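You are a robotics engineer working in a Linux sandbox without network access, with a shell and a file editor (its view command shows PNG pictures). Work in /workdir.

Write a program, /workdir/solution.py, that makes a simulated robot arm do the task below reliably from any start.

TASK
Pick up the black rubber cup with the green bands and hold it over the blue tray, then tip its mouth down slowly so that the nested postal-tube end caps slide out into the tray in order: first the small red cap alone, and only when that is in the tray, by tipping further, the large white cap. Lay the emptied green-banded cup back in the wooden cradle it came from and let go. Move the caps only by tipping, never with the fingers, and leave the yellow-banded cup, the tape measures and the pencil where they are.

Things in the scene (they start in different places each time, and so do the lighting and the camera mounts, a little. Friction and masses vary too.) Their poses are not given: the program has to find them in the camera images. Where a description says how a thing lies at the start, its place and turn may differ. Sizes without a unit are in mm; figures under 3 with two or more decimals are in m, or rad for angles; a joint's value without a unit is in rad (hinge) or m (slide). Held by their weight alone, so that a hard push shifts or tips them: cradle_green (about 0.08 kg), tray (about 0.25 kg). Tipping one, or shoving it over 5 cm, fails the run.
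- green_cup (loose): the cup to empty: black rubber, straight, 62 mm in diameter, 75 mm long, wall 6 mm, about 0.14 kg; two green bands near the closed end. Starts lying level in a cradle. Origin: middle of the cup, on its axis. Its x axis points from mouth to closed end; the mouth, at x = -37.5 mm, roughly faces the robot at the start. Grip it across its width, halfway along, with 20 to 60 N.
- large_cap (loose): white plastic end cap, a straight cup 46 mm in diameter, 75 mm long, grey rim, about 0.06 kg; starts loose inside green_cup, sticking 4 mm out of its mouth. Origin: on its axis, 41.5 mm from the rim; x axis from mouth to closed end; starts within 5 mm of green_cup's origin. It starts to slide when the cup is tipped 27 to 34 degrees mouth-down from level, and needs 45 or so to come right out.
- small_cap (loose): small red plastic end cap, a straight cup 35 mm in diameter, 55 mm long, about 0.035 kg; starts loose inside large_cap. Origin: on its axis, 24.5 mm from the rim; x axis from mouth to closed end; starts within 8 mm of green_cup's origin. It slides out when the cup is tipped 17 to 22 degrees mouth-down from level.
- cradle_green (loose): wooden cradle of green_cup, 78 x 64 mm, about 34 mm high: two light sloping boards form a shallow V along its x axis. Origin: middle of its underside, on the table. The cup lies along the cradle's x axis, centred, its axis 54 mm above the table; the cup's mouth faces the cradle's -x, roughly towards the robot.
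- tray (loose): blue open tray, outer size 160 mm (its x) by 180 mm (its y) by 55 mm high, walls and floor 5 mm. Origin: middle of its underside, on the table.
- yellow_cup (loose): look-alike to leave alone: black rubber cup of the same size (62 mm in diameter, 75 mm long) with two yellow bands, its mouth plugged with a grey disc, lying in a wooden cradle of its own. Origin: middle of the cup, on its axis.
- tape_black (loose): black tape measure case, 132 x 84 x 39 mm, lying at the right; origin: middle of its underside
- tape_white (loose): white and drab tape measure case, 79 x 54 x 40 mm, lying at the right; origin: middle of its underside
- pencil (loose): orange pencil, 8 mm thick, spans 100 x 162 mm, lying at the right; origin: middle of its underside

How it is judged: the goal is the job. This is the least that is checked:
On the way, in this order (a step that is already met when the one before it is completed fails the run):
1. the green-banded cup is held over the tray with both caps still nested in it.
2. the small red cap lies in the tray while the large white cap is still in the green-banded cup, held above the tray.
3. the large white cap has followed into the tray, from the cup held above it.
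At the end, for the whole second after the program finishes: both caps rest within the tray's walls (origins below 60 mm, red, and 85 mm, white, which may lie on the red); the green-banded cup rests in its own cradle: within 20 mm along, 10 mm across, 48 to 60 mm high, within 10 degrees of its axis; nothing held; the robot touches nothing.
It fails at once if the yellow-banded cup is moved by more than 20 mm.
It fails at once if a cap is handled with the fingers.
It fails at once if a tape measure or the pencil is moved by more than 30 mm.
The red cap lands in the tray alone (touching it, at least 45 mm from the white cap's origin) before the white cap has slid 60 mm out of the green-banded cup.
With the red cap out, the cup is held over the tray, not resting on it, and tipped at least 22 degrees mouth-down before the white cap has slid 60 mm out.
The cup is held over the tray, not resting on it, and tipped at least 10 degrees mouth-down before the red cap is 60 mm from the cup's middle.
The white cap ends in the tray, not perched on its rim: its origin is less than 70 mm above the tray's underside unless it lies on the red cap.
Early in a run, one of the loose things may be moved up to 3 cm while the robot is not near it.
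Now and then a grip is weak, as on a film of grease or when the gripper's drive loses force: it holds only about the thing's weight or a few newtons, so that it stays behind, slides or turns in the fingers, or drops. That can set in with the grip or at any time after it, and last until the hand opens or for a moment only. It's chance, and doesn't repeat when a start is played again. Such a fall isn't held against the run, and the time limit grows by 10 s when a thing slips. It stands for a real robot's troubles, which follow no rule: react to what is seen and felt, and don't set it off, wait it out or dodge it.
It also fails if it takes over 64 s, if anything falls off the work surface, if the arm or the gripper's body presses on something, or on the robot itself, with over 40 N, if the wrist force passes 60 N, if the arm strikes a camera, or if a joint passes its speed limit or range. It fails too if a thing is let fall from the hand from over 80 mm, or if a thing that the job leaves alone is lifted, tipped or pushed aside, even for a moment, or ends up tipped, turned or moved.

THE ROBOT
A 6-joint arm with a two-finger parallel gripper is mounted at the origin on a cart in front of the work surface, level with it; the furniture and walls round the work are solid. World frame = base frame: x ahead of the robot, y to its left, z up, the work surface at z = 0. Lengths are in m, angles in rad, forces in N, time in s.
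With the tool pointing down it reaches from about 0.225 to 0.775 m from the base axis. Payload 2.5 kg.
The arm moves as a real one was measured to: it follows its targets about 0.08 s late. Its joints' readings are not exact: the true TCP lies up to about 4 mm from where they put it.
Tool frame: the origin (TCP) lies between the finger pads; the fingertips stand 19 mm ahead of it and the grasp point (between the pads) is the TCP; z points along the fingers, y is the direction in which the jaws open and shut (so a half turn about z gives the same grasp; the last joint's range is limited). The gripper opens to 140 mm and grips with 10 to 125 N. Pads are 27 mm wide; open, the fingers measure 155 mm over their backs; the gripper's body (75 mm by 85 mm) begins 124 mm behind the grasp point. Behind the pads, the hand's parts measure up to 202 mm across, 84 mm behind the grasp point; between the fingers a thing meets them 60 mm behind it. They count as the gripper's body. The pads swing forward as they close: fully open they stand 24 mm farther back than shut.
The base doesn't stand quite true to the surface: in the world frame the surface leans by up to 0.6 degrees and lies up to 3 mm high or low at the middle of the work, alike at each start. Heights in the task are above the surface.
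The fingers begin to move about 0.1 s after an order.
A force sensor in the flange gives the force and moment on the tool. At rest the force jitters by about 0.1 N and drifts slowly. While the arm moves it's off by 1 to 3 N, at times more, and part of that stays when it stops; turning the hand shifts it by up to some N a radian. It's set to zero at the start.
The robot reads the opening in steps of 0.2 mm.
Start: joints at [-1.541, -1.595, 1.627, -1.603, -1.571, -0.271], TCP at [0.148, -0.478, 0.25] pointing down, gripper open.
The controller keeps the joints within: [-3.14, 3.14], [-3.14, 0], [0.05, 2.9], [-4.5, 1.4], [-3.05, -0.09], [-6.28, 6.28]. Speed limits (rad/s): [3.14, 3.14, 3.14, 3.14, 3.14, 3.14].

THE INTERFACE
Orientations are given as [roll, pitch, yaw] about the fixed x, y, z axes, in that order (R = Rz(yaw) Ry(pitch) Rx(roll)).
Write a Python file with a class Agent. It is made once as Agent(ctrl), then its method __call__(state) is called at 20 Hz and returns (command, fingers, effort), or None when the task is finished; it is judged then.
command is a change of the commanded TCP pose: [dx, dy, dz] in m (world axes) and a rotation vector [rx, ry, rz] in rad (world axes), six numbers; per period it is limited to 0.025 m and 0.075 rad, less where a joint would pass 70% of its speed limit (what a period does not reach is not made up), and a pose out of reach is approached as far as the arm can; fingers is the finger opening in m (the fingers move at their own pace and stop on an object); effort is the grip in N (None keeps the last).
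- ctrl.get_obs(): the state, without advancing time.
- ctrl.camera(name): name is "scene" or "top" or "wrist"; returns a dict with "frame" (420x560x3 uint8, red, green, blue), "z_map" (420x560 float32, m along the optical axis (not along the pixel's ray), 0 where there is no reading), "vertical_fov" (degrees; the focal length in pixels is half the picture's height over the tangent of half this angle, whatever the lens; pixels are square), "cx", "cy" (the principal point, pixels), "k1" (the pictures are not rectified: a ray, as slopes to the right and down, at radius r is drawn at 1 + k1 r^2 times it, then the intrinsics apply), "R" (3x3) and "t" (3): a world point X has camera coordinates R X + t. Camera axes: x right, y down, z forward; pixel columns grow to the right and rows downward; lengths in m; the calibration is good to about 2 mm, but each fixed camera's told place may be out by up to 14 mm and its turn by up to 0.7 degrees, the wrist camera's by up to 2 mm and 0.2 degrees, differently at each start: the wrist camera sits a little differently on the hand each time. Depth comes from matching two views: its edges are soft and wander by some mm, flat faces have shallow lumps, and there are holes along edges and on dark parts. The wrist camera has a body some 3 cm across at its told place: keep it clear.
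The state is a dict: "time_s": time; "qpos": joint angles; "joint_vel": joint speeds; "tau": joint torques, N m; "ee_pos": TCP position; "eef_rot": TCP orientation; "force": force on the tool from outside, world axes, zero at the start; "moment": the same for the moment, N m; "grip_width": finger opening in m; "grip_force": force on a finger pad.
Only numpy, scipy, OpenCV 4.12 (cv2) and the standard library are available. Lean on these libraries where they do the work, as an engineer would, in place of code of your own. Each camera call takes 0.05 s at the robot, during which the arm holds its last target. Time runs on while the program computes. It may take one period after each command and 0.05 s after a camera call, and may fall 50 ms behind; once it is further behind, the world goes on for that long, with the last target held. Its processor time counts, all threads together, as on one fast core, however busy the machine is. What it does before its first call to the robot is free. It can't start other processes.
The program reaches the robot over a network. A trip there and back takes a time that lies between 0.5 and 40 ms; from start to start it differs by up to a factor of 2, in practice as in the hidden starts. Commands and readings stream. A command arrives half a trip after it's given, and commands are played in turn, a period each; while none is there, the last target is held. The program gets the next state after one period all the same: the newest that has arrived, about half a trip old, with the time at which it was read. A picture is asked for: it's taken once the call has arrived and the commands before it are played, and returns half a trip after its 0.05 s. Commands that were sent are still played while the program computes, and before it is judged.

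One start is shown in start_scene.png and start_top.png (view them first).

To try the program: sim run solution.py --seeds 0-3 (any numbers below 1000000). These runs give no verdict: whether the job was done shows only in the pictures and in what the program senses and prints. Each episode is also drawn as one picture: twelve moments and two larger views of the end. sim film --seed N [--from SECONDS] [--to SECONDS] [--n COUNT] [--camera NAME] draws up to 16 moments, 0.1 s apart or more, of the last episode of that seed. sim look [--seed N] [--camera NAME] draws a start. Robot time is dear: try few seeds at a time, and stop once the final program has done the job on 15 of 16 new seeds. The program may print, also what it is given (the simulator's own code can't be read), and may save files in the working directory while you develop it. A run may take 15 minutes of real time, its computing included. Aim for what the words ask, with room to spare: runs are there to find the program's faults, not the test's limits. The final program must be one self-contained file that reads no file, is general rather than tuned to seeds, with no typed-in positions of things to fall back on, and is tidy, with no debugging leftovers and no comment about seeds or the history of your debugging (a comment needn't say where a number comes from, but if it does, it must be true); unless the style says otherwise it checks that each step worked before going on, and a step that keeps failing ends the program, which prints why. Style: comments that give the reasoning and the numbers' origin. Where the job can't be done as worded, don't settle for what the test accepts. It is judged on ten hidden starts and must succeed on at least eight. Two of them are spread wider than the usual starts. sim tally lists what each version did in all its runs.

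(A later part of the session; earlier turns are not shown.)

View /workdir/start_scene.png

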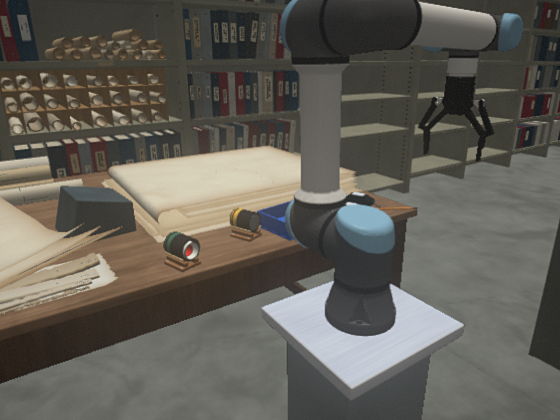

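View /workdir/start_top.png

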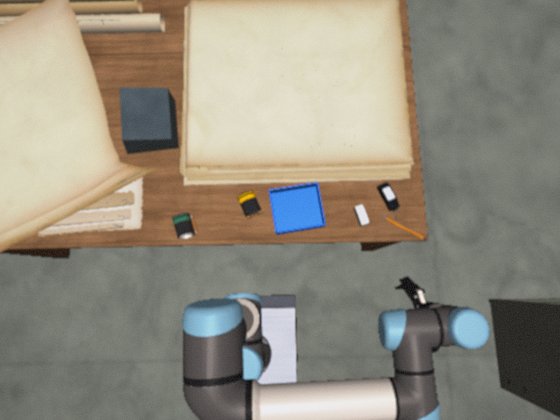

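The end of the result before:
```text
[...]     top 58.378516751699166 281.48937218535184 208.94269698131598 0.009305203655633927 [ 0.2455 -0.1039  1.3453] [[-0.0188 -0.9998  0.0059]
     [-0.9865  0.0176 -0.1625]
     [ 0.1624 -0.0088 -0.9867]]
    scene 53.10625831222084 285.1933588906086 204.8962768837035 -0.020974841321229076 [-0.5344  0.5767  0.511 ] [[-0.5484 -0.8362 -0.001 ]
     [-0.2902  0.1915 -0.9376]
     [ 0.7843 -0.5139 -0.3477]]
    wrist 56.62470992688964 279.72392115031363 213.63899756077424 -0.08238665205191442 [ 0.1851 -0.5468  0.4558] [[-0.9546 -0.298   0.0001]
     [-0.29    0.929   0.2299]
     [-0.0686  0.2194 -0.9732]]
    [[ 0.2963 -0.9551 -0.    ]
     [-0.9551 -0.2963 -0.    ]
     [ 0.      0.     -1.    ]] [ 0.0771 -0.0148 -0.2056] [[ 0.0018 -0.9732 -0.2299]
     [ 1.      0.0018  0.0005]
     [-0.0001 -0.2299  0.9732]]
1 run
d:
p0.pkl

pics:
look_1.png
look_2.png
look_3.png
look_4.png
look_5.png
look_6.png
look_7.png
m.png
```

```bash
cd /workdir; cat > u.py <<'E'
import numpy as np,cv2,pickle
np.set_printoptions(precision=4,suppress=True,linewidth=200)
def cloud(c):
    f=210/np.tan(np.radians(c['vertical_fov'])/2)
    v,u=np.mgrid[:420,:560]
    xd=(u-c['cx'])/f;yd=(v-c['cy'])/f;x,y=xd,yd
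    for i in range(6):
        k=1+c['k1']*(x*x+y*y);x,y=xd/k,yd/k
    z=c['z_map'];P=np.stack([x*z,y*z,z],-1)
    return (P-c['t'])@np.array(c['R'])
E
python3 -c "
from u import *
st,d=pickle.load(open('d/p0.pkl','rb'))
P=cloud(d['top'])
h=cv2.applyColorMap(np.clip((P[...,2]+.02)/.18*255,0,255).astype('u1'),cv2.COLORMAP_JET)
cv2.imwrite('pics/m.png',cv2.resize(np.vstack([d['top']['frame'][60:260,:,::-1],h[60:260]]),None,fx=2.5,fy=2.5))
for v in range(140,240,4): print(v,P[v,240],P[v,330],P[v,120])
hs=cv2.cvtColor(d['top']['frame'],cv2.COLOR_RGB2HSV)
print(hs[194:222,271],hs[200,330])
q=st['qpos']
a=[0,-.425,-.3922,0,0,0];dd=[.1625,0,0,.1333,.0997,.0996];al=[np.pi/2,0,0,np.pi/2,-np.pi/2,0]
T=np.eye(4)
for i in range(6):
  c,s,ca,sa=np.cos(q[i]),np.sin(q[i]),np.cos(al[i]),np.sin(al[i])
  T=T@np.array([[c,-s*ca,s*sa,a[i]*c],[s,c*ca,-c*sa,a[i]*s],[0,sa,ca,dd[i]],[0,0,0,1]])
print(T)
"
```

View /workdir/pics/m.png

```text
140 [0.7032 0.0264 0.0762] [ 0.6946 -0.2897  0.0854] [0.7266 0.4671 0.0303]
144 [0.6879 0.0262 0.0781] [ 0.6796 -0.2889  0.0867] [ 0.723   0.4805 -0.0023]
148 [0.674  0.0264 0.0757] [ 0.665  -0.2883  0.0869] [ 0.7093  0.4821 -0.0077]
152 [0.6584 0.0261 0.0788] [ 0.6526 -0.2887  0.0802] [0.6903 0.4767 0.0029]
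156 [0.6437 0.0261 0.0793] [ 0.6376 -0.2879  0.082 ] [0.6524 0.4455 0.0734]
160 [0.6329 0.0274 0.0673] [ 0.6309 -0.2911  0.0561] [0.6429 0.4518 0.0572]
164 [0.6218 0.0286 0.0556] [ 0.6234 -0.2941  0.0311] [0.628  0.4506 0.0582]
168 [0.616  0.0318 0.0242] [ 0.6115 -0.2951  0.0201] [0.6147 0.4518 0.0538]
172 [0.6054 0.0335 0.008 ] [ 0.5988 -0.2958  0.0114] [0.6017 0.4534 0.0482]
176 [ 0.5928  0.0345 -0.0016] [ 0.5783 -0.2921  0.033 ] [0.5939 0.4638 0.0224]
180 [ 0.2455 -0.1039  1.3453] [ 0.5729 -0.297  -0.0053] [ 0.5853  0.4737 -0.0023]
184 [ 0.5628  0.0346 -0.0022] [ 0.5574 -0.2961 -0.0037] [0.5639 0.4616 0.024 ]
188 [ 0.5495  0.0354 -0.0101] [ 0.5414 -0.2949  0.0007] [0.5501 0.4625 0.0203]
192 [ 0.5355  0.0359 -0.0147] [ 0.5253 -0.2936  0.006 ] [0.5351 0.4611 0.0219]
196 [ 0.5198  0.0356 -0.0114] [ 0.5123 -0.2943 -0.0032] [0.5233 0.466  0.0085]
200 [ 0.5052  0.0358 -0.0138] [ 0.4963 -0.2929  0.0026] [0.5087 0.4657 0.0076]
204 [ 0.4895  0.0354 -0.0095] [ 0.4819 -0.2926  0.0005] [0.4914 0.4589 0.0218]
208 [ 0.4738  0.0349 -0.004 ] [ 0.4669 -0.2917  0.0025] [0.4788 0.4626 0.0113]
212 [ 0.4593  0.035  -0.0056] [ 0.4525 -0.2914  0.0008] [ 0.4674  0.4698 -0.0074]
216 [ 0.4442  0.0348 -0.0027] [ 0.437  -0.29    0.0066] [ 0.4532  0.4705 -0.0109]
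220 [ 0.43    0.0351 -0.006 ] [ 0.4198 -0.2866  0.0267] [ 0.4377  0.4673 -0.005 ]
224 [0.4144 0.0343 0.0022] [ 0.4096 -0.2906 -0.0061] [ 0.4227  0.4649 -0.0011]
228 [ 0.4003  0.0346 -0.0007] [ 0.3953 -0.2903 -0.0086] [ 0.4086  0.4653 -0.0039]
232 [0.3857 0.0345 0.0004] [ 0.3806 -0.2896 -0.0072] [ 0.3939  0.4638 -0.002 ]
236 [ 0.2455 -0.1039  1.3453] [ 0.2455 -0.1039  1.3453] [ 0.3834  0.4795 -0.041 ]
[[ 16 129 132]
 [ 26  67  95]
 [ 69  78  95]
 [ 72  89 100]
 [ 73 116 108]
 [ 73 116 132]
 [ 74 115 146]
 [ 75 125 139]
 [ 74 112 121]
 [ 70  92  86]
 [ 60  32  56]
 [ 30   4  57]
 [  4  42  43]
 [ 10  16  47]
 [ 20  28  55]
 [ 35  29  52]
 [  0  22  47]
 [  0  19  54]
 [  6  23  55]
 [ 30  20  51]
 [177  46  50]
 [ 18  26  50]
 [ 30  19  68]
 [ 23  22 104]
 [ 30  20 139]
 [ 23  35 161]
 [ 18  64 168]
 [ 15 110 162]] [107 199 226]
[[ 0.9551  0.2963  0.     -0.1474]
 [ 0.2963 -0.9551  0.      0.4775]
 [ 0.     -0.     -1.      0.475 ]
 [ 0.      0.      0.      1.    ]]
```

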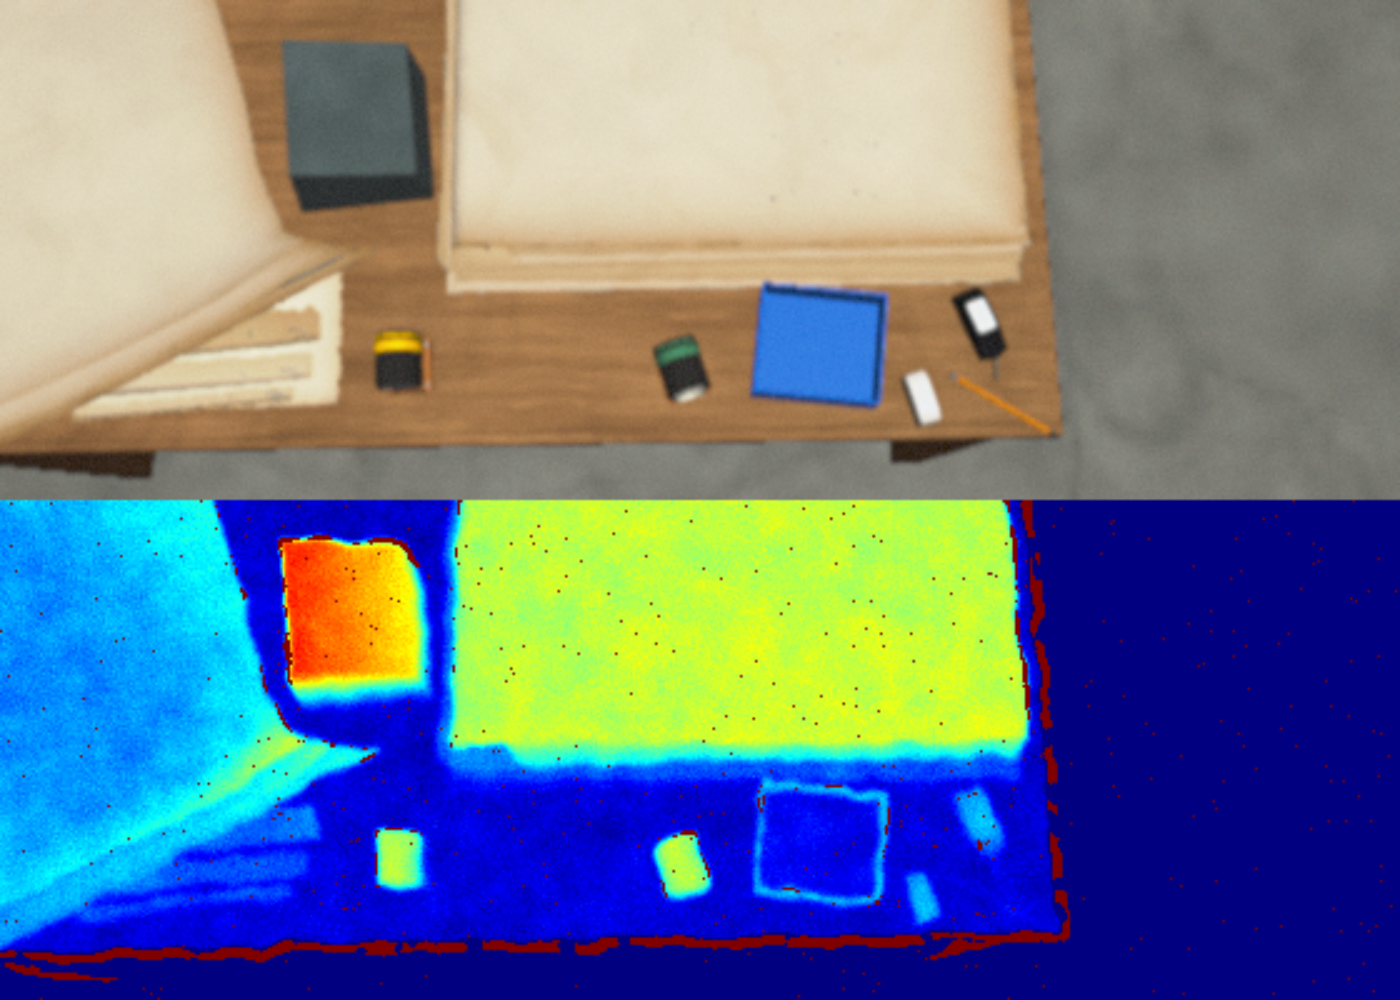

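```bash
cd /workdir; cat > p1.py <<'E'
import numpy as np,pickle,time,cv2,sys
sys.path.insert(0,'/workdir')
from u import cloud
from scipy.spatial.transform import Rotation as Ro
def down(yaw): return Ro.from_euler('xyz',[np.pi,0,yaw+np.pi])
class Agent:
    def __init__(s,c): s.c=c;s.g=s.run();s.log=[]
    def __call__(s,st):
        s.st=st;return next(s.g,None)
    def move(s,p,R,T):
        n=int(T*20);dp=np.array(p)-s.p;dr=(R*s.R.inv()).as_rotvec()
        for w in np.diff((1-np.cos(np.linspace(0,np.pi,n+1)))/2): yield np.r_[dp,dr]*w,s.w,40
        s.p=np.array(p);s.R=R
        for i in range(5): yield np.zeros(6),s.w,40
        print(s.st['time_s'],s.st['ee_pos']-s.p,(Ro.from_euler('xyz',s.st['eef_rot'])*R.inv()).as_rotvec(),s.st['qpos'],s.st['force'])
        s.log.append((s.st,s.c.camera('wrist')))
    def run(s):
        s.p=s.st['ee_pos'];s.R=Ro.from_euler('xyz',s.st['eef_rot']);s.w=.14
        c=s.c.camera('top');P=cloud(c);h=cv2.cvtColor(c['frame'],cv2.COLOR_RGB2HSV)
        ok=(P[...,2]>-.03)&(P[...,2]<.11)&(P[...,0]>.3)
        g=np.median(P[ok&(cv2.inRange(h,(60,80,60),(85,255,255))>0)],0)
        t=np.median(P[ok&(cv2.inRange(h,(100,140,60),(125,255,255))>0)],0)
        print(g,t)
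        yield from s.move([t[0]+.03,t[1],.18],down(0),2.5)
        yield from s.move([g[0]-.02,g[1],.18],down(0),1.5)
        yield from s.move([g[0]-.02,g[1],.12],down(0.3),.8)
        pickle.dump(s.log,open('d/p1_%d.pkl'%(g[1]*1000),'wb'))
E
sim run p1.py --seeds 1-2; python3 -c "
from u import *
import glob
rows=[]
for f in sorted(glob.glob('d/p1_*')):
  L=pickle.load(open(f,'rb'))
  rows.append(np.hstack([c['frame'][...,::-1] for s,c in L]))
  rows.append(np.hstack([cv2.applyColorMap(np.clip((cloud(c)[...,2]+.01)/.11*255,0,255).astype('u1'),cv2.COLORMAP_JET)*(c['z_map']>0)[...,None] for s,c in L]))
cv2.imwrite('pics/m.png',np.vstack(rows))"
```

View /workdir/pics/m.png

```text
seed 1: ran (7.07 s)
  peaks (forces smoothed over 0.04 s; joint_speed as a share of its limit): {'wrist_N': 0.67, 'joint_speed': 0.55}
  printed:
    [ 0.4859 -0.0766  0.0777] [ 0.5046 -0.2851  0.0024]
    2.8 [ 0.  0. -0.] [0. 0. 0.] [-0.7129 -1.3208  1.5002 -1.7501 -1.5708  2.4287] [-8.8993  3.0531 -0.3111]
    4.6083 [0. 0. 0.] [-0.     -0.      0.0001] [-0.4507 -1.6429  1.8537 -1.7816 -1.5708  2.6908] [-8.9057  2.5325 -0.772 ]
    5.7083 [-0.  0. -0.] [ 0.  0. -0.] [-0.4508 -1.5997  1.973  -1.9441 -1.5708  2.3909] [-7.8906  1.38    0.0929]
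seed 2: ran (7.08 s)
  peaks (forces smoothed over 0.04 s; joint_speed as a share of its limit): {'wrist_N': 0.82, 'joint_speed': 0.66}
  printed:
    [0.4616 0.2362 0.0879] [ 0.4936 -0.0193  0.0172]
    2.8083 [-0.  0. -0.] [0.     0.     0.0001] [-0.2955 -1.516   1.7281 -1.7828 -1.5708  2.846 ] [-3.1029 -1.3908  0.4388]
    4.6167 [-0.  0. -0.] [-0.      0.      0.0001] [ 0.2204 -1.572   1.7857 -1.7845 -1.5708  3.3619] [-2.2406 -0.5825  0.5056]
    5.725 [-0. -0. -0.] [-0.      0.0001 -0.    ] [ 0.2203 -1.5296  1.9025 -1.9436 -1.5708  3.062 ] [-2.8343 -1.0897  0.4451]
seed 1 drawn, picture: /workdir/pics/film_3_1.png
seed 2 drawn, picture: /workdir/pics/film_3_2.png
2 run
```

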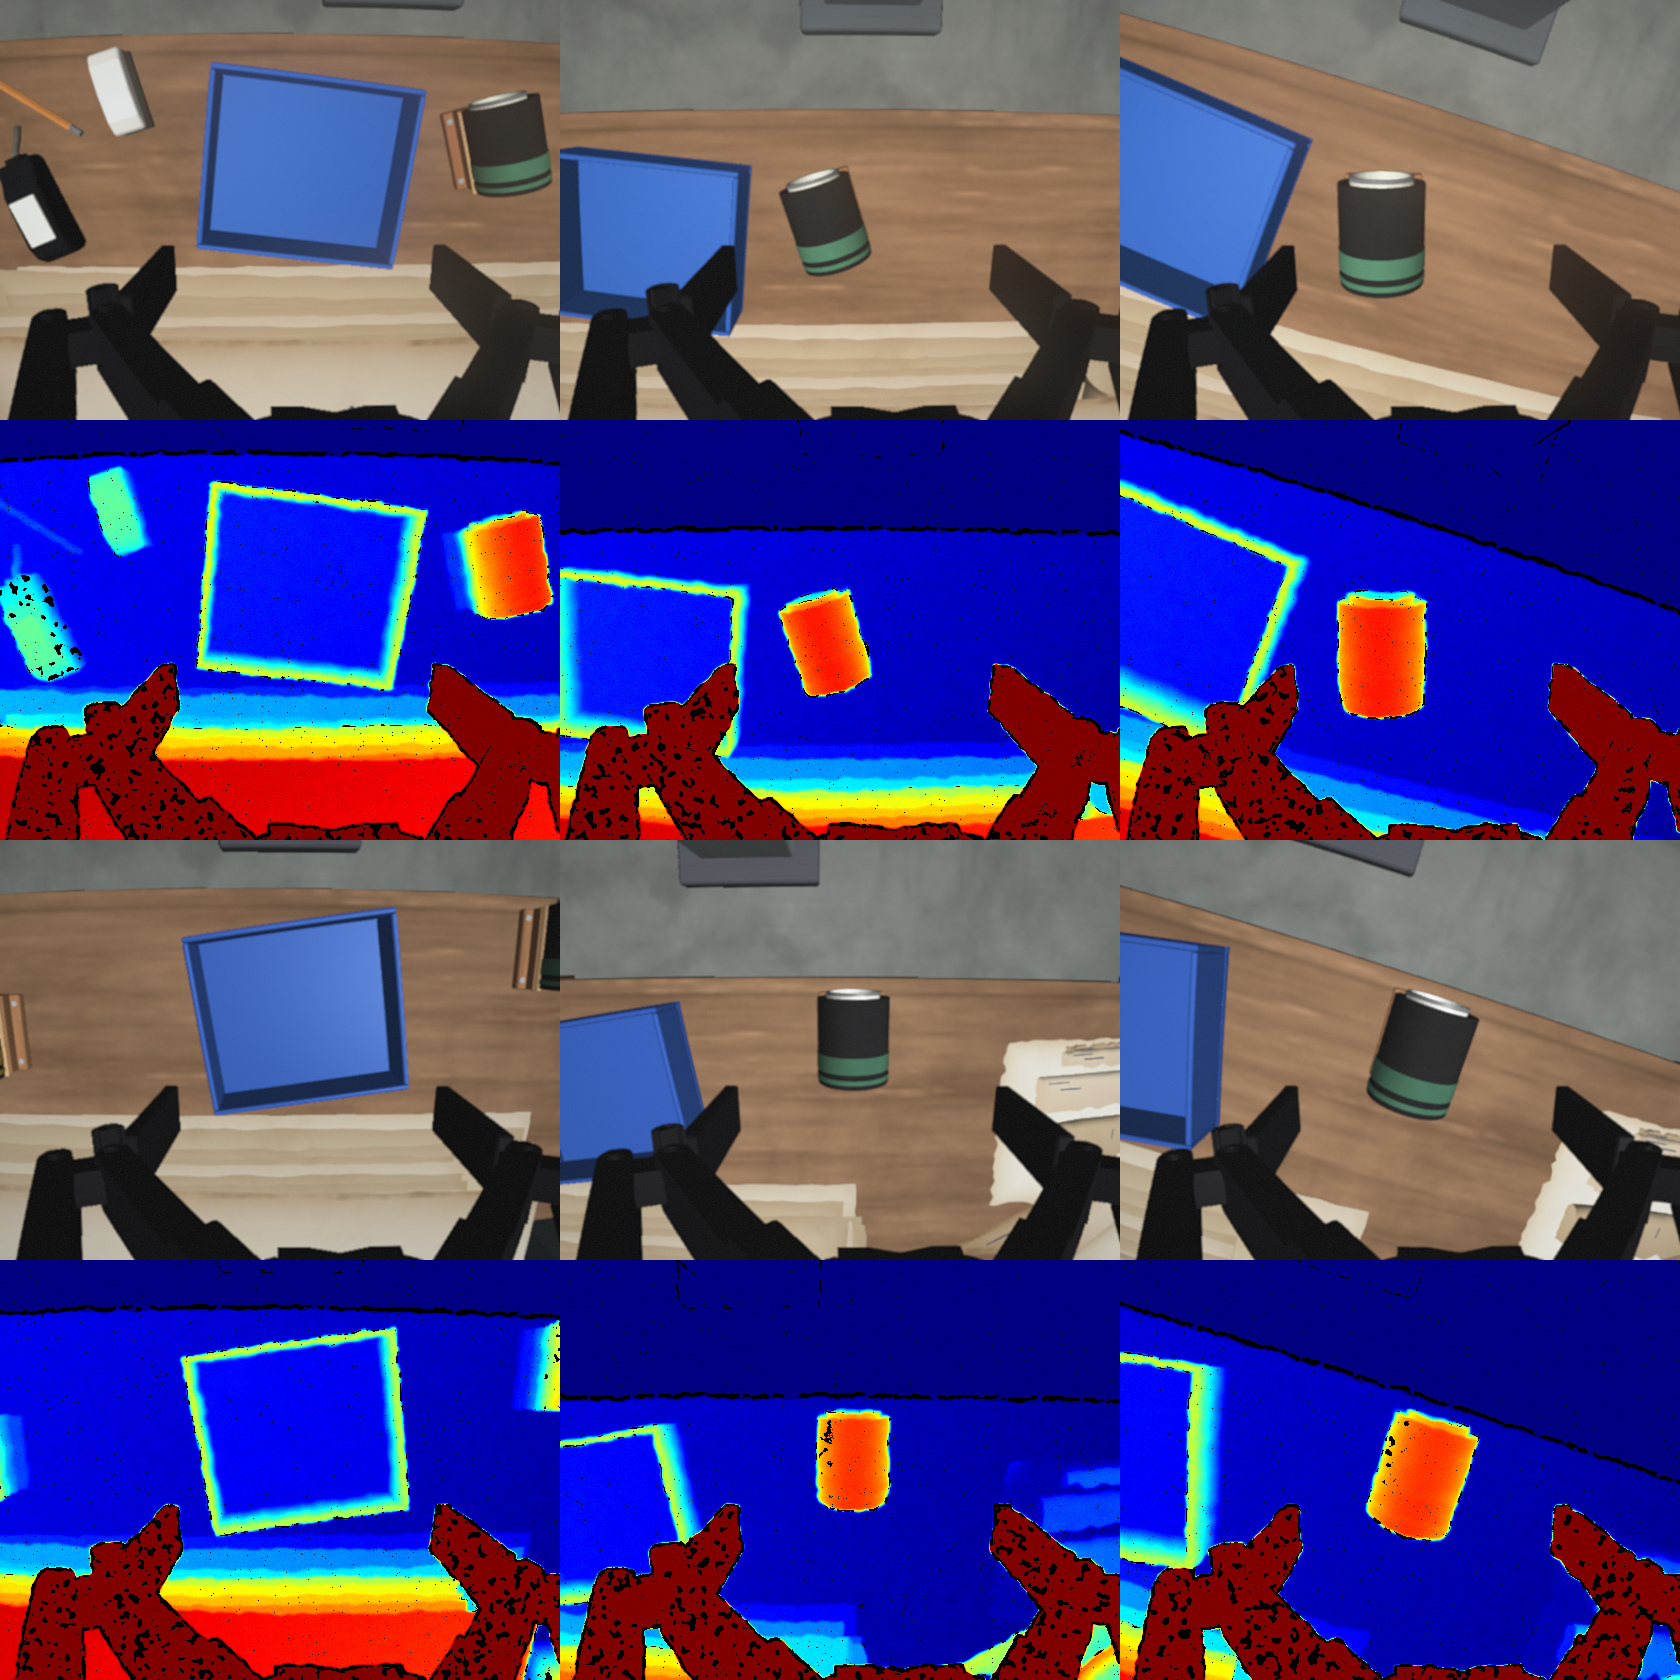

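```bash
cd /workdir; cat > t1.py <<'E'
from u import *
import glob,time
from scipy.optimize import least_squares
for f in sorted(glob.glob('d/p1_*')):
  for st,c in pickle.load(open(f,'rb')):
    P=cloud(c);h=cv2.cvtColor(c['frame'],cv2.COLOR_RGB2HSV);ok=(c['z_map']>0)&(P[...,2]>.04)&(P[...,2]<.095)
    g=ok&(cv2.inRange(h,(55,60,45),(90,255,255))>0)
    if g.sum()<200: continue
    g0=np.median(P[g],0);near=np.linalg.norm(P-g0,axis=2)<.07
    dk=ok&near&(h[...,2]<90)&(h[...,1]<110)&~g
    m=cv2.erode(cv2.morphologyEx((g|dk).astype('u1'),cv2.MORPH_CLOSE,np.ones((3,3))),np.ones((7,7)))>0
    X=P[m&ok][::4];d=g0-P[dk].mean(0)
    def fr(p):
        a=np.array([np.cos(p[0])*np.cos(p[1]),np.sin(p[0])*np.cos(p[1]),np.sin(p[1])]);b=np.array([-np.sin(p[0]),np.cos(p[0]),0]);return a,g0+p[2]*b+p[3]*np.cross(a,b)
    def res(p):
        a,o=fr(p);return np.linalg.norm(np.cross(X-o,a),axis=1)-.031
    t=time.time();r=least_squares(res,[np.arctan2(d[1],d[0]),0,0,-.026],loss='soft_l1',f_scale=.001,x_scale=[1,1,.03,.03]);t=time.time()-t
    a,o=fr(r.x);s=(P[g|dk]-o)@a;lo,hi=np.percentile(s,[.5,99.5]);o=o+a*(lo+hi)/2
    print(np.degrees(r.x[:2]),o,hi-lo,np.std(r.fun),t,np.percentile((P[g]-o)@a,[1,5,50,95,99]),np.percentile(h[g],[5,50,95],axis=0).ravel(),np.percentile(h[dk],[5,50,95],axis=0).ravel())
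    T=P[(abs(P[...,2])<.01)&(h[...,0]<25)&(np.linalg.norm(P-o,axis=2)<.13)];print('   table',np.median(T[:,2]))
E
python3 t1.py
```

```text
[16.8504 -0.3982] [ 0.4747 -0.1032  0.0526] 0.07556469288910704 0.0007953345583034796 0.008850336074829102 [0.0097 0.0105 0.0185 0.0315 0.0324] [ 65.   62.   95.   68.   74.  116.   70.   81.5 125. ] [10. 33. 51. 15. 45. 54. 55. 62. 78.]
   table -0.0014127274892558285
[16.3898 -0.2974] [ 0.4766 -0.1029  0.0528] 0.07784748127747623 0.0006673924510406989 0.006295204162597656 [0.0081 0.0089 0.0175 0.0306 0.0316] [ 67.  64.  92.  70.  81. 128.  72.  87. 143.] [10. 20. 50. 15. 33. 56. 54. 62. 74.]
   table -0.0015818000101471994
[17.1762 -0.1536] [ 0.4764 -0.1027  0.0528] 0.0767147945158378 0.0006146708248077757 0.006028652191162109 [0.009  0.0097 0.0184 0.0318 0.0328] [ 68.  67.  90.  71.  83. 135.  72.  89. 150.] [10. 14. 50. 15. 29. 57. 45. 56. 68.]
   table -0.0014983569676147604
[-0.0668  0.4595] [0.4323 0.2327 0.0501] 0.0775678528684576 0.0006903728368977428 0.00494074821472168 [0.008  0.0088 0.0177 0.0312 0.0323] [ 73.  69.  60.  74.  88. 108.  76.  92. 120.] [  0.    0.   29.  120.    7.   44.  150.   45.5  56.5]
   table -0.004188537789073346
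[0.1716 0.0973] [0.4317 0.2334 0.0501] 0.07762827775712902 0.0006497310135956197 0.007081508636474609 [0.0085 0.0092 0.0179 0.0311 0.0322] [ 73.  70.  60.  74.  88. 110.  75.  91. 123.] [  0.   0.  29. 120.   7.  45. 150.  44.  56.]
   table -0.00405156538689203
```

```bash
cd /workdir; cat > solution.py <<'E'
"""Tip two nested end caps out of the green-banded cup into the tray, red first, and put the cup back.

The top camera says roughly where cup and tray are; all fine measuring is done with the wrist camera.
The cup is gripped from above with that camera on the side of the mouth, so one picture shows how the
cup sits in the fingers, what sticks out of it and what lies in the tray.

Poses of hand and cup are arrays [x, y, z, yaw, tilt]: yaw is the heading from mouth to closed end,
tilt is the angle mouth-down from level. Lengths are in m, angles in rad.
"""
import cv2
import numpy as np
from scipy.optimize import least_squares
from scipy.spatial.transform import Rotation

DEG = np.pi / 180
PERIOD = 0.05
YAW, TILT = 3, 4

# Sizes from the task description.
CUP_RADIUS, CUP_HALF = 0.031, 0.0375
CRADLE_AXIS_HEIGHT = 0.054
TRAY_SIDES, TRAY_HEIGHT = (0.160, 0.180), 0.055

GRIP_FORCE = 55.0
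OPENING = 0.095
GRIP_ABOVE_AXIS = 0.003
LOOK_HEIGHT = 0.15
CARRY_HEIGHT = 0.135
POUR_HEIGHT = 0.100


class Failure(Exception):
    """A step cannot be done; the program ends."""


class Slip(Exception):
    """The cup is no longer firmly in the fingers."""


# ---------------------------------------------------------------- geometry

def pose(position, yaw, tilt=0.0):
    return np.array([*position, yaw, tilt], float)


def at_height(p, z):
    return np.array([p[0], p[1], z, p[YAW], p[TILT]])


def axes(p):
    """Columns: along the cup to its closed end, across it to the left, and up towards the wrist."""
    return Rotation.from_euler("ZY", [p[YAW], -p[TILT]]).as_matrix()


def local(points, p):
    return (points - p[:3]) @ axes(p)


def wrap(angle, middle=0.0):
    return (angle - middle + np.pi) % (2 * np.pi) - np.pi + middle


def direction_angles(d):
    return np.arctan2(d[1], d[0]), np.arctan2(d[2], np.hypot(d[0], d[1]))


def hand_rotation(state):
    """The hand's axes as axes() lays them out: the tool's x (camera side) is towards the mouth."""
    return Rotation.from_euler("xyz", state["eef_rot"]).as_matrix() * [-1, 1, -1]


# ---------------------------------------------------------------- seeing

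def largest_blob(mask):
    count, labels, stats, _ = cv2.connectedComponentsWithStats(mask.astype(np.uint8))
    if count < 2:
        return mask
    return labels == 1 + np.argmax(stats[1:, cv2.CC_STAT_AREA])


def eroded(mask, size=3):
    return cv2.erode(mask.astype(np.uint8), np.ones((size, size), np.uint8)) > 0


class View:
    """One picture as world points and colour masks; step thins the pixels to save computing time."""

    def __init__(self, shot, step):
        rows, cols = shot["z_map"].shape
        focal = rows / 2 / np.tan(shot["vertical_fov"] * DEG / 2)
        v, u = np.mgrid[:rows:step, :cols:step]
        x = ((u - shot["cx"]) / focal).astype(np.float32)
        y = ((v - shot["cy"]) / focal).astype(np.float32)
        drawn, stretch = x * x + y * y, 1.0
        for _ in range(4):  # undo the lens distortion by fixed-point iteration
            stretch = 1 + float(shot["k1"]) * drawn / stretch ** 2
        rot = np.asarray(shot["R"], np.float32)
        self.eye = -rot.T @ np.asarray(shot["t"], np.float32)
        self.rays = np.dstack([x / stretch, y / stretch, np.ones_like(x)]) @ rot
        depth = shot["z_map"][::step, ::step]
        self.valid = depth > 0
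        self.points = self.eye + self.rays * depth[..., None]
        self.z = self.points[..., 2]

        hsv = cv2.cvtColor(np.ascontiguousarray(shot["frame"][::step, ::step]), cv2.COLOR_RGB2HSV)
        hue, sat, val = cv2.split(hsv)
        self.green = (hue >= 55) & (hue <= 90) & (sat > 50) & (val > 45) & self.valid
        self.blue = (hue >= 100) & (hue <= 125) & (sat > 95) & (val > 35)
        self.red = ((hue <= 5) | (hue >= 170)) & (sat > 125) & (val > 60) & self.valid
        self.white = (sat < 55) & (val > 120) & self.valid & ~self.green
        self.black = (val < 100) & (sat < 95) & self.valid & ~self.green

    def near(self, centre, radius):
        return self.valid & (((self.points - centre) ** 2).sum(-1) < radius ** 2)

    def on_plane(self, mask, z):
        """Where the rays of the masked pixels meet the level plane at height z."""
        rays = self.rays[mask]
        return (self.eye + rays * ((z - self.eye[2]) / rays[:, 2:]))[:, :2].astype(np.float32)

    def workspace(self, top):
        """Pixels within the arm's reach, between the surface and the height top."""
        reach = np.hypot(self.points[..., 0], self.points[..., 1])
        return self.valid & (self.z > -0.04) & (self.z < top) & (reach > 0.25) & (reach < 0.80)


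def find_bands(view, allowed):
    """Middle of the green bands, or None."""
    blob = largest_blob(view.green & allowed)
    return np.median(view.points[blob], axis=0) if blob.sum() >= 15 else None


def fit_cup(view, allowed):
    """The cup's pose from a cylinder fitted to its black and green surface, or None."""
    bands = find_bands(view, allowed)
    if bands is None:
        return None
    body = largest_blob((view.green | view.black) & allowed & view.near(bands, 0.075))
    green, black = view.points[body & view.green], view.points[body & view.black]
    surface = view.points[eroded(body)]  # depth is unreliable along edges
    if len(surface) < 100 or min(len(green), len(black)) < 15:
        return None
    surface = surface[::1 + len(surface) // 500]
    sight = bands - view.eye
    start = pose(bands + 0.8 * CUP_RADIUS * sight / np.linalg.norm(sight),
                 *direction_angles(green.mean(0) - black.mean(0)))
    samples = local(surface, start)

    def line(q):
        direction = np.array([1.0, q[0], q[1]])
        return np.array([0.0, q[2], q[3]]), direction / np.linalg.norm(direction)

    def misfit(q):
        origin, direction = line(q)
        d = samples - origin
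        return np.sqrt(np.abs((d * d).sum(1) - (d @ direction) ** 2)) - CUP_RADIUS

    fit = least_squares(misfit, np.zeros(4), loss="cauchy", f_scale=0.0015,
                        x_scale=[1, 1, CUP_RADIUS, CUP_RADIUS], ftol=1e-4, max_nfev=30)
    if np.median(np.abs(fit.fun)) > 0.002:
        return None
    origin, direction = (axes(start) @ v for v in line(fit.x))
    origin += start[:3]
    ends = np.percentile((green - origin) @ direction, [3, 97])
    return pose(origin + (ends.mean() - 0.020) * direction, *direction_angles(direction))


def fit_tray(view, rim_z):
    """The tray's pose (at rim height, heading away from the robot) and half sizes, or None."""
    blob = largest_blob(view.blue & (view.workspace(rim_z + 0.04) | ~view.valid))
    if blob.sum() < 300:
        return None
    outline = cv2.convexHull(view.on_plane(blob, rim_z))[:, 0]
    yaw = wrap(4 * cv2.minAreaRect(outline)[2] * DEG) / 4
    frame = axes(pose(np.zeros(3), yaw))[:2, :2]
    low, high = (outline @ frame).min(0), (outline @ frame).max(0)
    size = np.array(TRAY_SIDES if high[1] - low[1] > np.mean(TRAY_SIDES) else TRAY_SIDES[::-1])
    middle = frame @ [low[0] + size[0] / 2, (low[1] + high[1]) / 2]
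    return pose([*middle, rim_z], yaw), size / 2


# ---------------------------------------------------------------- acting

class Agent:
    def __init__(self, ctrl):
        self.ctrl = ctrl
        self.state = None
        self.target = None
        self.fingers = 0.14
        self.holding = False
        self.seat = None
        self.cradle = self.table = self.tray = self.tray_half = None
        self.red_out = self.white_out = False
        self.script = self.job()

    def __call__(self, state):
        self.state = state
        try:
            return next(self.script), self.fingers, GRIP_FORCE
        except StopIteration:
            self.say("done")
        except Failure as why:
            self.say(f"giving up: {why}")
        return None

    def say(self, text):
        print(f"{self.state['time_s']:5.1f} s  {text}")

    def hand(self):
        rot = hand_rotation(self.state)
        yaw = np.arctan2(-rot[0, 1], rot[1, 1])
        return pose(self.state["ee_pos"], wrap(yaw, 1.0), np.arctan2(rot[2, 0], rot[2, 2]))

    def step(self, goal):
        turn = Rotation.from_matrix(axes(goal) @ axes(self.target).T).as_rotvec()
        command = np.r_[goal[:3] - self.target[:3], turn]
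        self.target = goal
        yield command
        if self.holding and self.state["grip_width"] < 2 * CUP_RADIUS - 0.008:
            self.holding = False
            raise Slip("the cup has left the fingers")

    def wait(self, seconds):
        for _ in range(round(seconds / PERIOD)):
            yield from self.step(self.target)

    def move(self, goal, accel=1.2, tilt_rate=1.0, settle=0.0):
        start, goal = self.target, goal.copy()
        goal[YAW] = wrap(goal[YAW], 1.0)
        change = goal - start
        distance = np.linalg.norm(change[:3])
        swing = wrap(np.arctan2(goal[1], goal[0]) - np.arctan2(start[1], start[0]))
        at_peak_speed = max(distance / 0.45, abs(change[TILT]) / tilt_rate,
                            np.hypot(*change[YAW:]) / 1.4, abs(swing - change[YAW]) / 1.9)
        seconds = max(np.pi / 2 * at_peak_speed, np.pi * np.sqrt(distance / 2 / accel), PERIOD)
        for phase in np.linspace(0, np.pi, int(np.ceil(seconds / PERIOD)) + 1)[1:]:
            yield from self.step(start + change * (1 - np.cos(phase)) / 2)
        yield from self.wait(settle)

    def hand_for(self, cup):
        hand = pose(cup[:3], cup[YAW], cup[TILT] - self.seat[TILT])
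        hand[:3] -= axes(hand) @ self.seat[:3]
        return hand

    def carry(self, cup, **how):
        yield from self.move(self.hand_for(cup), **how)

    def look(self):
        view = View(self.ctrl.camera("wrist"), 2)
        x, y, z = np.moveaxis(local(view.points, self.hand()), -1, 0)
        fingers = (np.abs(x) < 0.020) & (np.abs(y) > self.state["grip_width"] / 2 - 0.006) & (z > -0.025)
        return view, fit_cup(view, ~fingers & (z < 0.055) & (view.z > -0.02))

    def inspect(self):
        view, cup = self.look()
        if cup is None:
            raise Slip("the cup is not seen in the hand")
        hand = self.hand()
        axis = axes(hand).T @ axes(cup)[:, 0]
        seat = pose(local(cup[:3], hand), 0.0, np.arctan2(axis[2], axis[0]))
        self.measured = seat
        if np.linalg.norm(seat[:3] - self.seat[:3]) > 0.006 or abs(seat[TILT] - self.seat[TILT]) > 5 * DEG:
            self.seat = seat
            raise Slip("the cup has moved in the fingers")
        return view, cup

    def in_tray(self, view, colour):
        points = local(view.points[eroded(colour)], self.tray)
        return points[(np.abs(points[:, :2]) < self.tray_half).all(1) & (points[:, 2] < 0.05)]

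    def sticking_out(self, view, cup, colour):
        points = local(view.points[colour], cup)
        out = -points[:, 0] - CUP_HALF
        out = out[(np.hypot(points[:, 1], points[:, 2]) < CUP_RADIUS) & (out > -0.005) & (out < 0.08)]
        return np.percentile(out, 95) if (out < 0.010).sum() >= 8 else None

    def locate_cup(self, guess):
        for _ in range(3):
            yield from self.move(pose([*guess[:2], LOOK_HEIGHT], guess[YAW]), accel=2.0, settle=0.2)
            _, cup = self.look()
            if cup is not None and np.linalg.norm(cup[:2] - guess[:2]) < 0.06:
                return cup
            if cup is not None:
                guess = cup
        raise Failure("the green-banded cup is not found")

    def pick(self, cup):
        self.fingers = OPENING
        self.seat = pose([0, 0, -GRIP_ABOVE_AXIS], 0.0)
        cup = pose(cup[:3], cup[YAW])
        grasp = self.hand_for(cup)
        yield from self.move(at_height(grasp, grasp[2] + 0.06), accel=2.0)
        yield from self.move(grasp, settle=0.1)
        self.fingers = 0.0
        yield from self.wait(0.9)
        self.holding = True
        self.inspect()
        yield from self.carry(at_height(cup, cup[2] + 0.015), accel=0.5, settle=0.2)
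        self.inspect()
        yield from self.carry(at_height(cup, self.table + CARRY_HEIGHT), settle=0.15)
        self.inspect()

    def over_tray(self, along, across, height, tilt=0.0):
        position = self.tray[:3] + axes(self.tray) @ [along, across, height - TRAY_HEIGHT]
        return pose(position, self.tray[YAW], tilt)

    def pour(self):
        yield from self.carry(self.over_tray(0.01, 0, CARRY_HEIGHT), settle=0.2)
        view, cup = self.inspect()
        self.tray, self.tray_half = fit_tray(view, self.table + TRAY_HEIGHT)
        yield from self.carry(self.over_tray(0.03, 0.025, POUR_HEIGHT), accel=0.5, settle=0.3)
        yield from self.carry(self.over_tray(0.03, 0.025, POUR_HEIGHT, 14 * DEG), tilt_rate=20 * DEG)
        for tilt in np.r_[15:25, [24] * 6, 24.5:30:0.5]:
            yield from self.carry(self.over_tray(0.03, 0.025, POUR_HEIGHT, tilt * DEG), tilt_rate=8 * DEG, settle=0.1)
            view, cup = self.inspect()
            red = self.in_tray(view, view.red)
            if len(red) > 20 and self.sticking_out(view, cup, view.red) is None and np.median(red[:, 2]) < 0:
                break
        else:
            raise Failure("red")
        self.say(f"red out at {tilt}")
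        yield from self.wait(0.4)
        self.inspect()
        yield from self.carry(self.over_tray(0.035, -0.025, POUR_HEIGHT, 23 * DEG), accel=0.3, tilt_rate=8 * DEG)
        for tilt in np.r_[25:56:2]:
            yield from self.carry(self.over_tray(0.035, -0.025, POUR_HEIGHT + (tilt - 23) * 0.0002, tilt * DEG), tilt_rate=16 * DEG, settle=0.1)
            view, cup = self.inspect()
            if self.sticking_out(view, cup, view.white) is None:
                break
        self.say(f"white out at {tilt}")
        yield from self.wait(0.4)
        yield from self.carry(self.over_tray(0.045, -0.025, CARRY_HEIGHT, tilt * DEG), accel=0.3, settle=0.2)
        self.inspect()
        yield from self.carry(self.over_tray(0.045, -0.025, CARRY_HEIGHT), settle=0.2)
        self.inspect()

    def put_back(self):
        yield from self.carry(at_height(self.cradle, self.table + CARRY_HEIGHT), settle=0.1)
        self.inspect()
        yield from self.carry(at_height(self.cradle, self.cradle[2] + 0.008), settle=0.2)
        yield from self.carry(self.cradle, accel=0.1, settle=0.2)
        self.holding = False
        self.fingers = OPENING
        yield from self.wait(0.6)
        yield from self.move(at_height(self.target, LOOK_HEIGHT), settle=0.2)
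        self.look()

    def job(self):
        self.target = self.hand()
        view = View(self.ctrl.camera("top"), 1)
        bands = find_bands(view, view.workspace(0.12))
        self.tray, self.tray_half = fit_tray(view, TRAY_HEIGHT)
        cup = yield from self.locate_cup(pose(bands, 0.0))
        self.cradle = pose(cup[:3], cup[YAW])
        self.table = cup[2] - CRADLE_AXIS_HEIGHT
        try:
            yield from self.pick(cup)
            yield from self.pour()
            yield from self.put_back()
        except Slip as e:
            self.say(e)
            self.holding = False
            for _ in range(5):
                self.look()
                yield from self.wait(0.2)
E
cat > dev.py <<'E'
import sys,pickle,time,numpy as np
sys.path.insert(0,'/workdir')
import solution as S
np.set_printoptions(precision=1,suppress=True,linewidth=200)
U=np.array([1e3,1e3,1e3,57.3,57.3])
VERB=True
class C:
    def __init__(s,c,a): s.c=c;s.a=a
    def camera(s,n):
        r=s.c.camera(n);s.a.shots.append((n,s.a.state,r));return r
    def get_obs(s): return s.c.get_obs()
class Agent(S.Agent):
    def __init__(s,c):
        s.shots=[];s.log=[];s.txt=[];super().__init__(C(c,s))
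    def look(s):
        t=time.process_time();v,cup=super().look();t=time.process_time()-t
        if cup is not None:
            h=s.hand();o=[s.sticking_out(v,cup,c) if hasattr(s,'sticking_out') else S.sticking_out(v,cup,c) for c in(v.red,v.white)]
            r=s.in_tray(v,v.red);w=s.in_tray(v,v.white)
            x=f"{s.state['time_s']:.2f} cpu{t*1e3:.0f} cup{cup*U} seat{S.local(cup[:3],h)*1e3}{(cup-h)[3:]*57.3} out{[x and round(float(x)*1e3) for x in o]} red{len(r)}{np.median(r,0)*1e3 if len(r) else ''} wh{len(w)}{np.median(w,0)*1e3 if len(w) else ''} g{s.state['grip_width']*1e3:.1f}/{s.state['grip_force']:.0f}"
        else: x=f"{s.state['time_s']:.2f} no cup"
        s.txt.append(x)
        return v,cup
    def say(s,t): s.txt.append(str(t));super().say(t)
    def __call__(s,st):
        r=super().__call__(st);s.log.append((st,s.target,s.fingers))
        if r is None:
            n='d/r_%d_%d'%tuple(np.round(s.shots[0][2]['t'][:2]*1e4));print(n,'tray',s.tray*U,s.tray_half*1e3,'cradle',s.cradle*U);print(s.txt[-2])
            pickle.dump((s.shots,s.log),open(n+'.pkl','wb'));open(n+'.txt','w').write('\n'.join(s.txt)+'\n')
        return r
E
cat > sheet.py <<'E'
from u import *
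import sys
sh,log=pickle.load(open(sys.argv[1]+'.pkl','rb'))
a,b=(float(sys.argv[2]),float(sys.argv[3])) if len(sys.argv)>2 else (0,99)
sh=[s for s in sh if a<=s[1]['time_s']<=b]
if len(sh)>30: sh=[sh[int(i)] for i in np.linspace(0,len(sh)-1,30)]
im=[cv2.putText(cv2.resize(c['frame'][...,::-1],(336,252),interpolation=cv2.INTER_AREA),'%.1f'%s['time_s'],(5,20),0,.7,(0,255,255),2) for n,s,c in sh]
while len(im)%5: im.append(im[0]*0)
cv2.imwrite('pics/m.png',np.vstack([np.hstack(im[i:i+5]) for i in range(0,len(im),5)]))
E
sim run dev.py --seeds 1-2; tail -n 60 d/r_*.txt
```

```text
seed 1: ran (7.93 s)
  peaks (forces smoothed over 0.04 s; joint_speed as a share of its limit): {'wrist_N': 11.29, 'joint_speed': 0.62}
  printed:
      5.3 s  the cup has moved in the fingers
      6.6 s  done
    d/r_-1071_4627 tray [ 495.8 -277.2   55.    -6.7    0. ] [80. 90.] cradle [ 476.6 -103.    52.9   16.7    0. ]
    6.38 cpu13 cup[ 477.8 -104.4   52.9   16.6   -0.1] seat[  0.8  -1.7 -18.1][-0.1 -0.1] out[None, 5] red0 wh0 g61.4/5
seed 2: ran (19.16 s)
  peaks (forces smoothed over 0.04 s; joint_speed as a share of its limit): {'wrist_N': 11.21, 'joint_speed': 0.7}
  printed:
     17.8 s  giving up: red
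    d/r_-1038_4941 tray [492.6 -15.9  51.2   8.3   0. ] [80. 90.] cradle [432.3 233.   50.2   0.6   0. ]
    17.80 cpu12 cup[518.8  11.2  95.7   8.8  29.6] seat[ 0.9 -0.  -4.1][0.1 0.2] out[None, 5] red848[-62.4  22.    6.1] wh265[-7.1 25.2 27.8] g59.3/56
seed 1 drawn, picture: /workdir/pics/film_5_1.png
seed 2 drawn, picture: /workdir/pics/film_5_2.png
2 run
==> d/r_-1038_4941.txt <==
3.26 cpu14 cup[432.3 233.   50.2   0.6   0.5] seat[ -28.4   -0.9 -100.1][0.3 0.5] out[None, 6] red0 wh0 g140.1/0
5.17 cpu16 cup[432.9 230.9  50.    0.8   0.2] seat[ 1.  -0.  -4.1][-0.1  0.1] out[None, 6] red0 wh118[ -71.    23.1 -804.4] g59.3/55
5.83 cpu15 cup[432.3 230.7  64.3   0.8   0.1] seat[ 1.  -0.1 -4. ][-0.1  0.2] out[None, 6] red0 wh95[ -72.3   39.1 -804.9] g59.3/55
6.58 cpu14 cup[432.3 230.8 130.3   1.2   0.3] seat[ 0.9 -0.  -4.1][0.3 0.3] out[None, 5] red0 wh38[ -75.2   33.4 -804.9] g59.3/55
7.89 cpu17 cup[496.3 -22.7 134.    8.5   0.3] seat[ 1.  -0.  -4.1][0.2 0.3] out[None, 5] red0 wh0 g59.3/55
10.41 cpu14 cup[518.7  11.1  95.5   8.8  15.2] seat[ 1.  -0.1 -4.1][0.1 0.3] out[None, 5] red0 wh168[-5.2 25.1 16.3] g59.3/56
10.77 cpu12 cup[518.6  11.1  95.4   8.6  16.1] seat[ 0.9 -0.1 -4.1][-0.   0.2] out[None, 5] red0 wh185[-4.9 21.6 18. ] g59.3/56
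11.12 cpu14 cup[518.6  11.2  95.4   8.8  17.2] seat[ 0.9 -0.  -4.1][0.1 0.3] out[None, 5] red0 wh211[-4.9 25.3 18.4] g59.3/56
11.49 cpu16 cup[518.8  11.2  95.5   8.8  18.2] seat[ 1.  -0.  -4.1][0.2 0.3] out[46, 6] red1045[-32.   22.6  28.8] wh64[-13.8  31.8  48.3] g59.3/56
11.85 cpu19 cup[518.8  11.3  95.6   8.8  19.3] seat[ 1.   0.1 -4. ][0.1 0.3] out[None, 6] red695[-61.9  22.1   6.4] wh244[-6.9 24.  25.6] g59.3/56
12.22 cpu13 cup[518.8  11.1  95.5   8.8  20.2] seat[ 1.  -0.1 -4.1][0.2 0.3] out[None, 6] red740[-61.8  22.    6.4] wh258[-11.   22.8  35.9] g59.3/56
12.57 cpu13 cup[518.8  11.2  95.6   8.7  21.2] seat[ 1.  -0.1 -4.1][0.1 0.3] out[None, 5] red680[-61.5  21.9   6.3] wh240[-11.6  24.   39.3] g59.3/56
12.93 cpu10 cup[518.8  11.3  95.6   8.8  22.1] seat[ 1.   0.  -4.1][0.2 0.2] out[None, 6] red754[-62.   21.8   6.2] wh247[-8.7 22.8 33. ] g59.3/56
13.30 cpu13 cup[518.9  11.2  95.6   8.9  23.2] seat[ 1.  -0.  -4.1][0.2 0.3] out[None, 6] red748[-62.1  22.1   6.2] wh275[-11.4  24.   37.3] g59.3/56
13.66 cpu13 cup[518.9  11.3  95.6   8.9  24.1] seat[ 1.   0.1 -4.1][0.3 0.2] out[None, 6] red803[-62.6  21.7   6.2] wh242[-11.2  24.   37.3] g59.3/56
13.87 cpu9 cup[518.9  11.3  95.7   8.9  24.3] seat[ 1.   0.1 -4.1][0.3 0.3] out[None, 5] red790[-61.8  22.    6.3] wh261[-11.7  25.1  37.9] g59.3/56
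14.08 cpu14 cup[518.9  11.2  95.7   8.4  24.2] seat[ 1.  -0.  -4.1][-0.2  0.2] out[None, 6] red799[-62.4  21.7   6.2] wh259[-10.2  25.1  34.1] g59.3/56
14.29 cpu12 cup[518.9  11.4  95.6   8.8  24.2] seat[ 1.   0.1 -4.1][0.2 0.2] out[None, 5] red789[-62.6  21.8   6.2] wh233[-11.3  23.8  37.9] g59.3/56
14.51 cpu12 cup[518.8  11.3  95.7   9.   24. ] seat[ 0.9  0.1 -4. ][0.3 0.1] out[None, 5] red808[-62.2  21.9   6.2] wh281[-10.3  25.1  34.8] g59.3/56
14.72 cpu11 cup[518.9  11.2  95.7   8.6  24.3] seat[ 1.  -0.  -4.1][-0.   0.3] out[None, 6] red764[-62.2  22.3   6.2] wh282[-8.3 25.2 31.4] g59.3/56
14.93 cpu12 cup[518.9  11.2  95.7   9.   24.2] seat[ 1.  0. -4.][0.4 0.2] out[None, 6] red780[-62.7  22.3   6.3] wh251[-8.9 25.1 30.5] g59.3/56
15.19 cpu13 cup[518.8  11.2  95.6   8.8  24.7] seat[ 0.9 -0.  -4.1][0.1 0.3] out[None, 6] red805[-62.1  21.8   6.2] wh251[-7.1 23.9 22.7] g59.3/56
15.45 cpu13 cup[518.8  11.3  95.7   8.7  25.2] seat[ 1.  0. -4.][0.1 0.3] out[None, 5] red767[-62.4  22.4   6.2] wh256[-10.   24.1  33.3] g59.3/56
15.71 cpu14 cup[518.9  11.2  95.7   9.1  25.6] seat[ 1.  -0.  -4.1][0.4 0.2] out[None, 6] red781[-61.9  22.    6.2] wh260[-11.8  25.1  37.9] g59.3/56
15.97 cpu11 cup[519.   11.1  95.7   8.7  26.3] seat[ 1.1 -0.1 -4.1][0.  0.4] out[None, 6] red771[-62.1  22.4   6.2] wh251[-10.2  25.1  32.6] g59.3/56
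16.23 cpu12 cup[518.8  11.4  95.6   8.7  26.7] seat[ 0.9  0.1 -4.1][0.1 0.2] out[None, 5] red821[-62.6  22.3   6.2] wh286[-5.9 24.  26.5] g59.3/56
16.49 cpu13 cup[518.8  11.3  95.6   8.8  27. ] seat[ 0.8  0.  -4.1][0.2 0.1] out[None, 5] red817[-62.4  21.6   6.1] wh237[-10.5  26.   34.7] g59.3/56
16.75 cpu13 cup[518.9  11.3  95.7   8.6  27.7] seat[ 1.   0.  -4.1][0.  0.3] out[None, 6] red839[-63.3  21.7   6.1] wh253[-9.4 24.  31.8] g59.3/56
17.01 cpu12 cup[518.9  11.3  95.8   8.8  28.2] seat[ 1.  0. -4.][0.2 0.3] out[None, 6] red835[-62.5  21.9   6.1] wh269[-9.9 25.1 32.7] g59.3/56
17.27 cpu11 cup[518.8  11.3  95.7   8.7  28.8] seat[ 0.9  0.1 -4. ][0.1 0.4] out[None, 6] red850[-62.9  22.2   6. ] wh244[-9.8 25.4 33.3] g59.3/56
17.53 cpu13 cup[518.9  11.4  95.8   9.   29.3] seat[ 1.1  0.1 -4.1][0.3 0.4] out[None, 6] red819[-62.7  21.3   6.1] wh278[-9.5 25.1 32.9] g59.3/56
17.80 cpu12 cup[518.8  11.2  95.7   8.8  29.6] seat[ 0.9 -0.  -4.1][0.1 0.2] out[None, 5] red848[-62.4  22.    6.1] wh265[-7.1 25.2 27.8] g59.3/56
giving up: red

==> d/r_-1071_4627.txt <==
2.75 cpu16 cup[ 476.6 -103.    52.9   16.7    0. ] seat[ -9.3 -26.4 -97. ][16.7  0. ] out[None, 6] red0 wh0 g140.1/0
4.66 cpu14 cup[ 478.1 -104.3   53.    16.7    0.1] seat[ 1.  -1.6 -3.1][0.1 0.1] out[None, 6] red0 wh0 g61.4/5
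5.31 cpu12 cup[ 477.9 -104.4   52.9   16.9   -0. ] seat[  0.8  -1.7 -18.1][ 0.2 -0.1] out[None, 6] red0 wh0 g61.4/5
the cup has moved in the fingers
5.31 cpu13 cup[ 477.9 -104.4   52.9   16.9   -0.2] seat[  0.8  -1.7 -18.1][ 0.2 -0.2] out[None, 5] red0 wh0 g61.4/5
5.62 cpu16 cup[ 477.9 -104.4   52.9   16.9   -0.1] seat[  0.8  -1.7 -18.1][ 0.2 -0.1] out[None, 5] red0 wh0 g61.4/5
5.87 cpu13 cup[ 477.9 -104.4   52.9   17.2   -0. ] seat[  0.8  -1.7 -18.1][ 0.5 -0. ] out[None, 5] red0 wh0 g61.4/5
6.12 cpu16 cup[ 477.8 -104.4   52.9   17.    -0.2] seat[  0.7  -1.7 -18.1][ 0.3 -0.2] out[None, 5] red0 wh0 g61.4/5
6.38 cpu13 cup[ 477.8 -104.4   52.9   16.6   -0.1] seat[  0.8  -1.7 -18.1][-0.1 -0.1] out[None, 5] red0 wh0 g61.4/5
done
```

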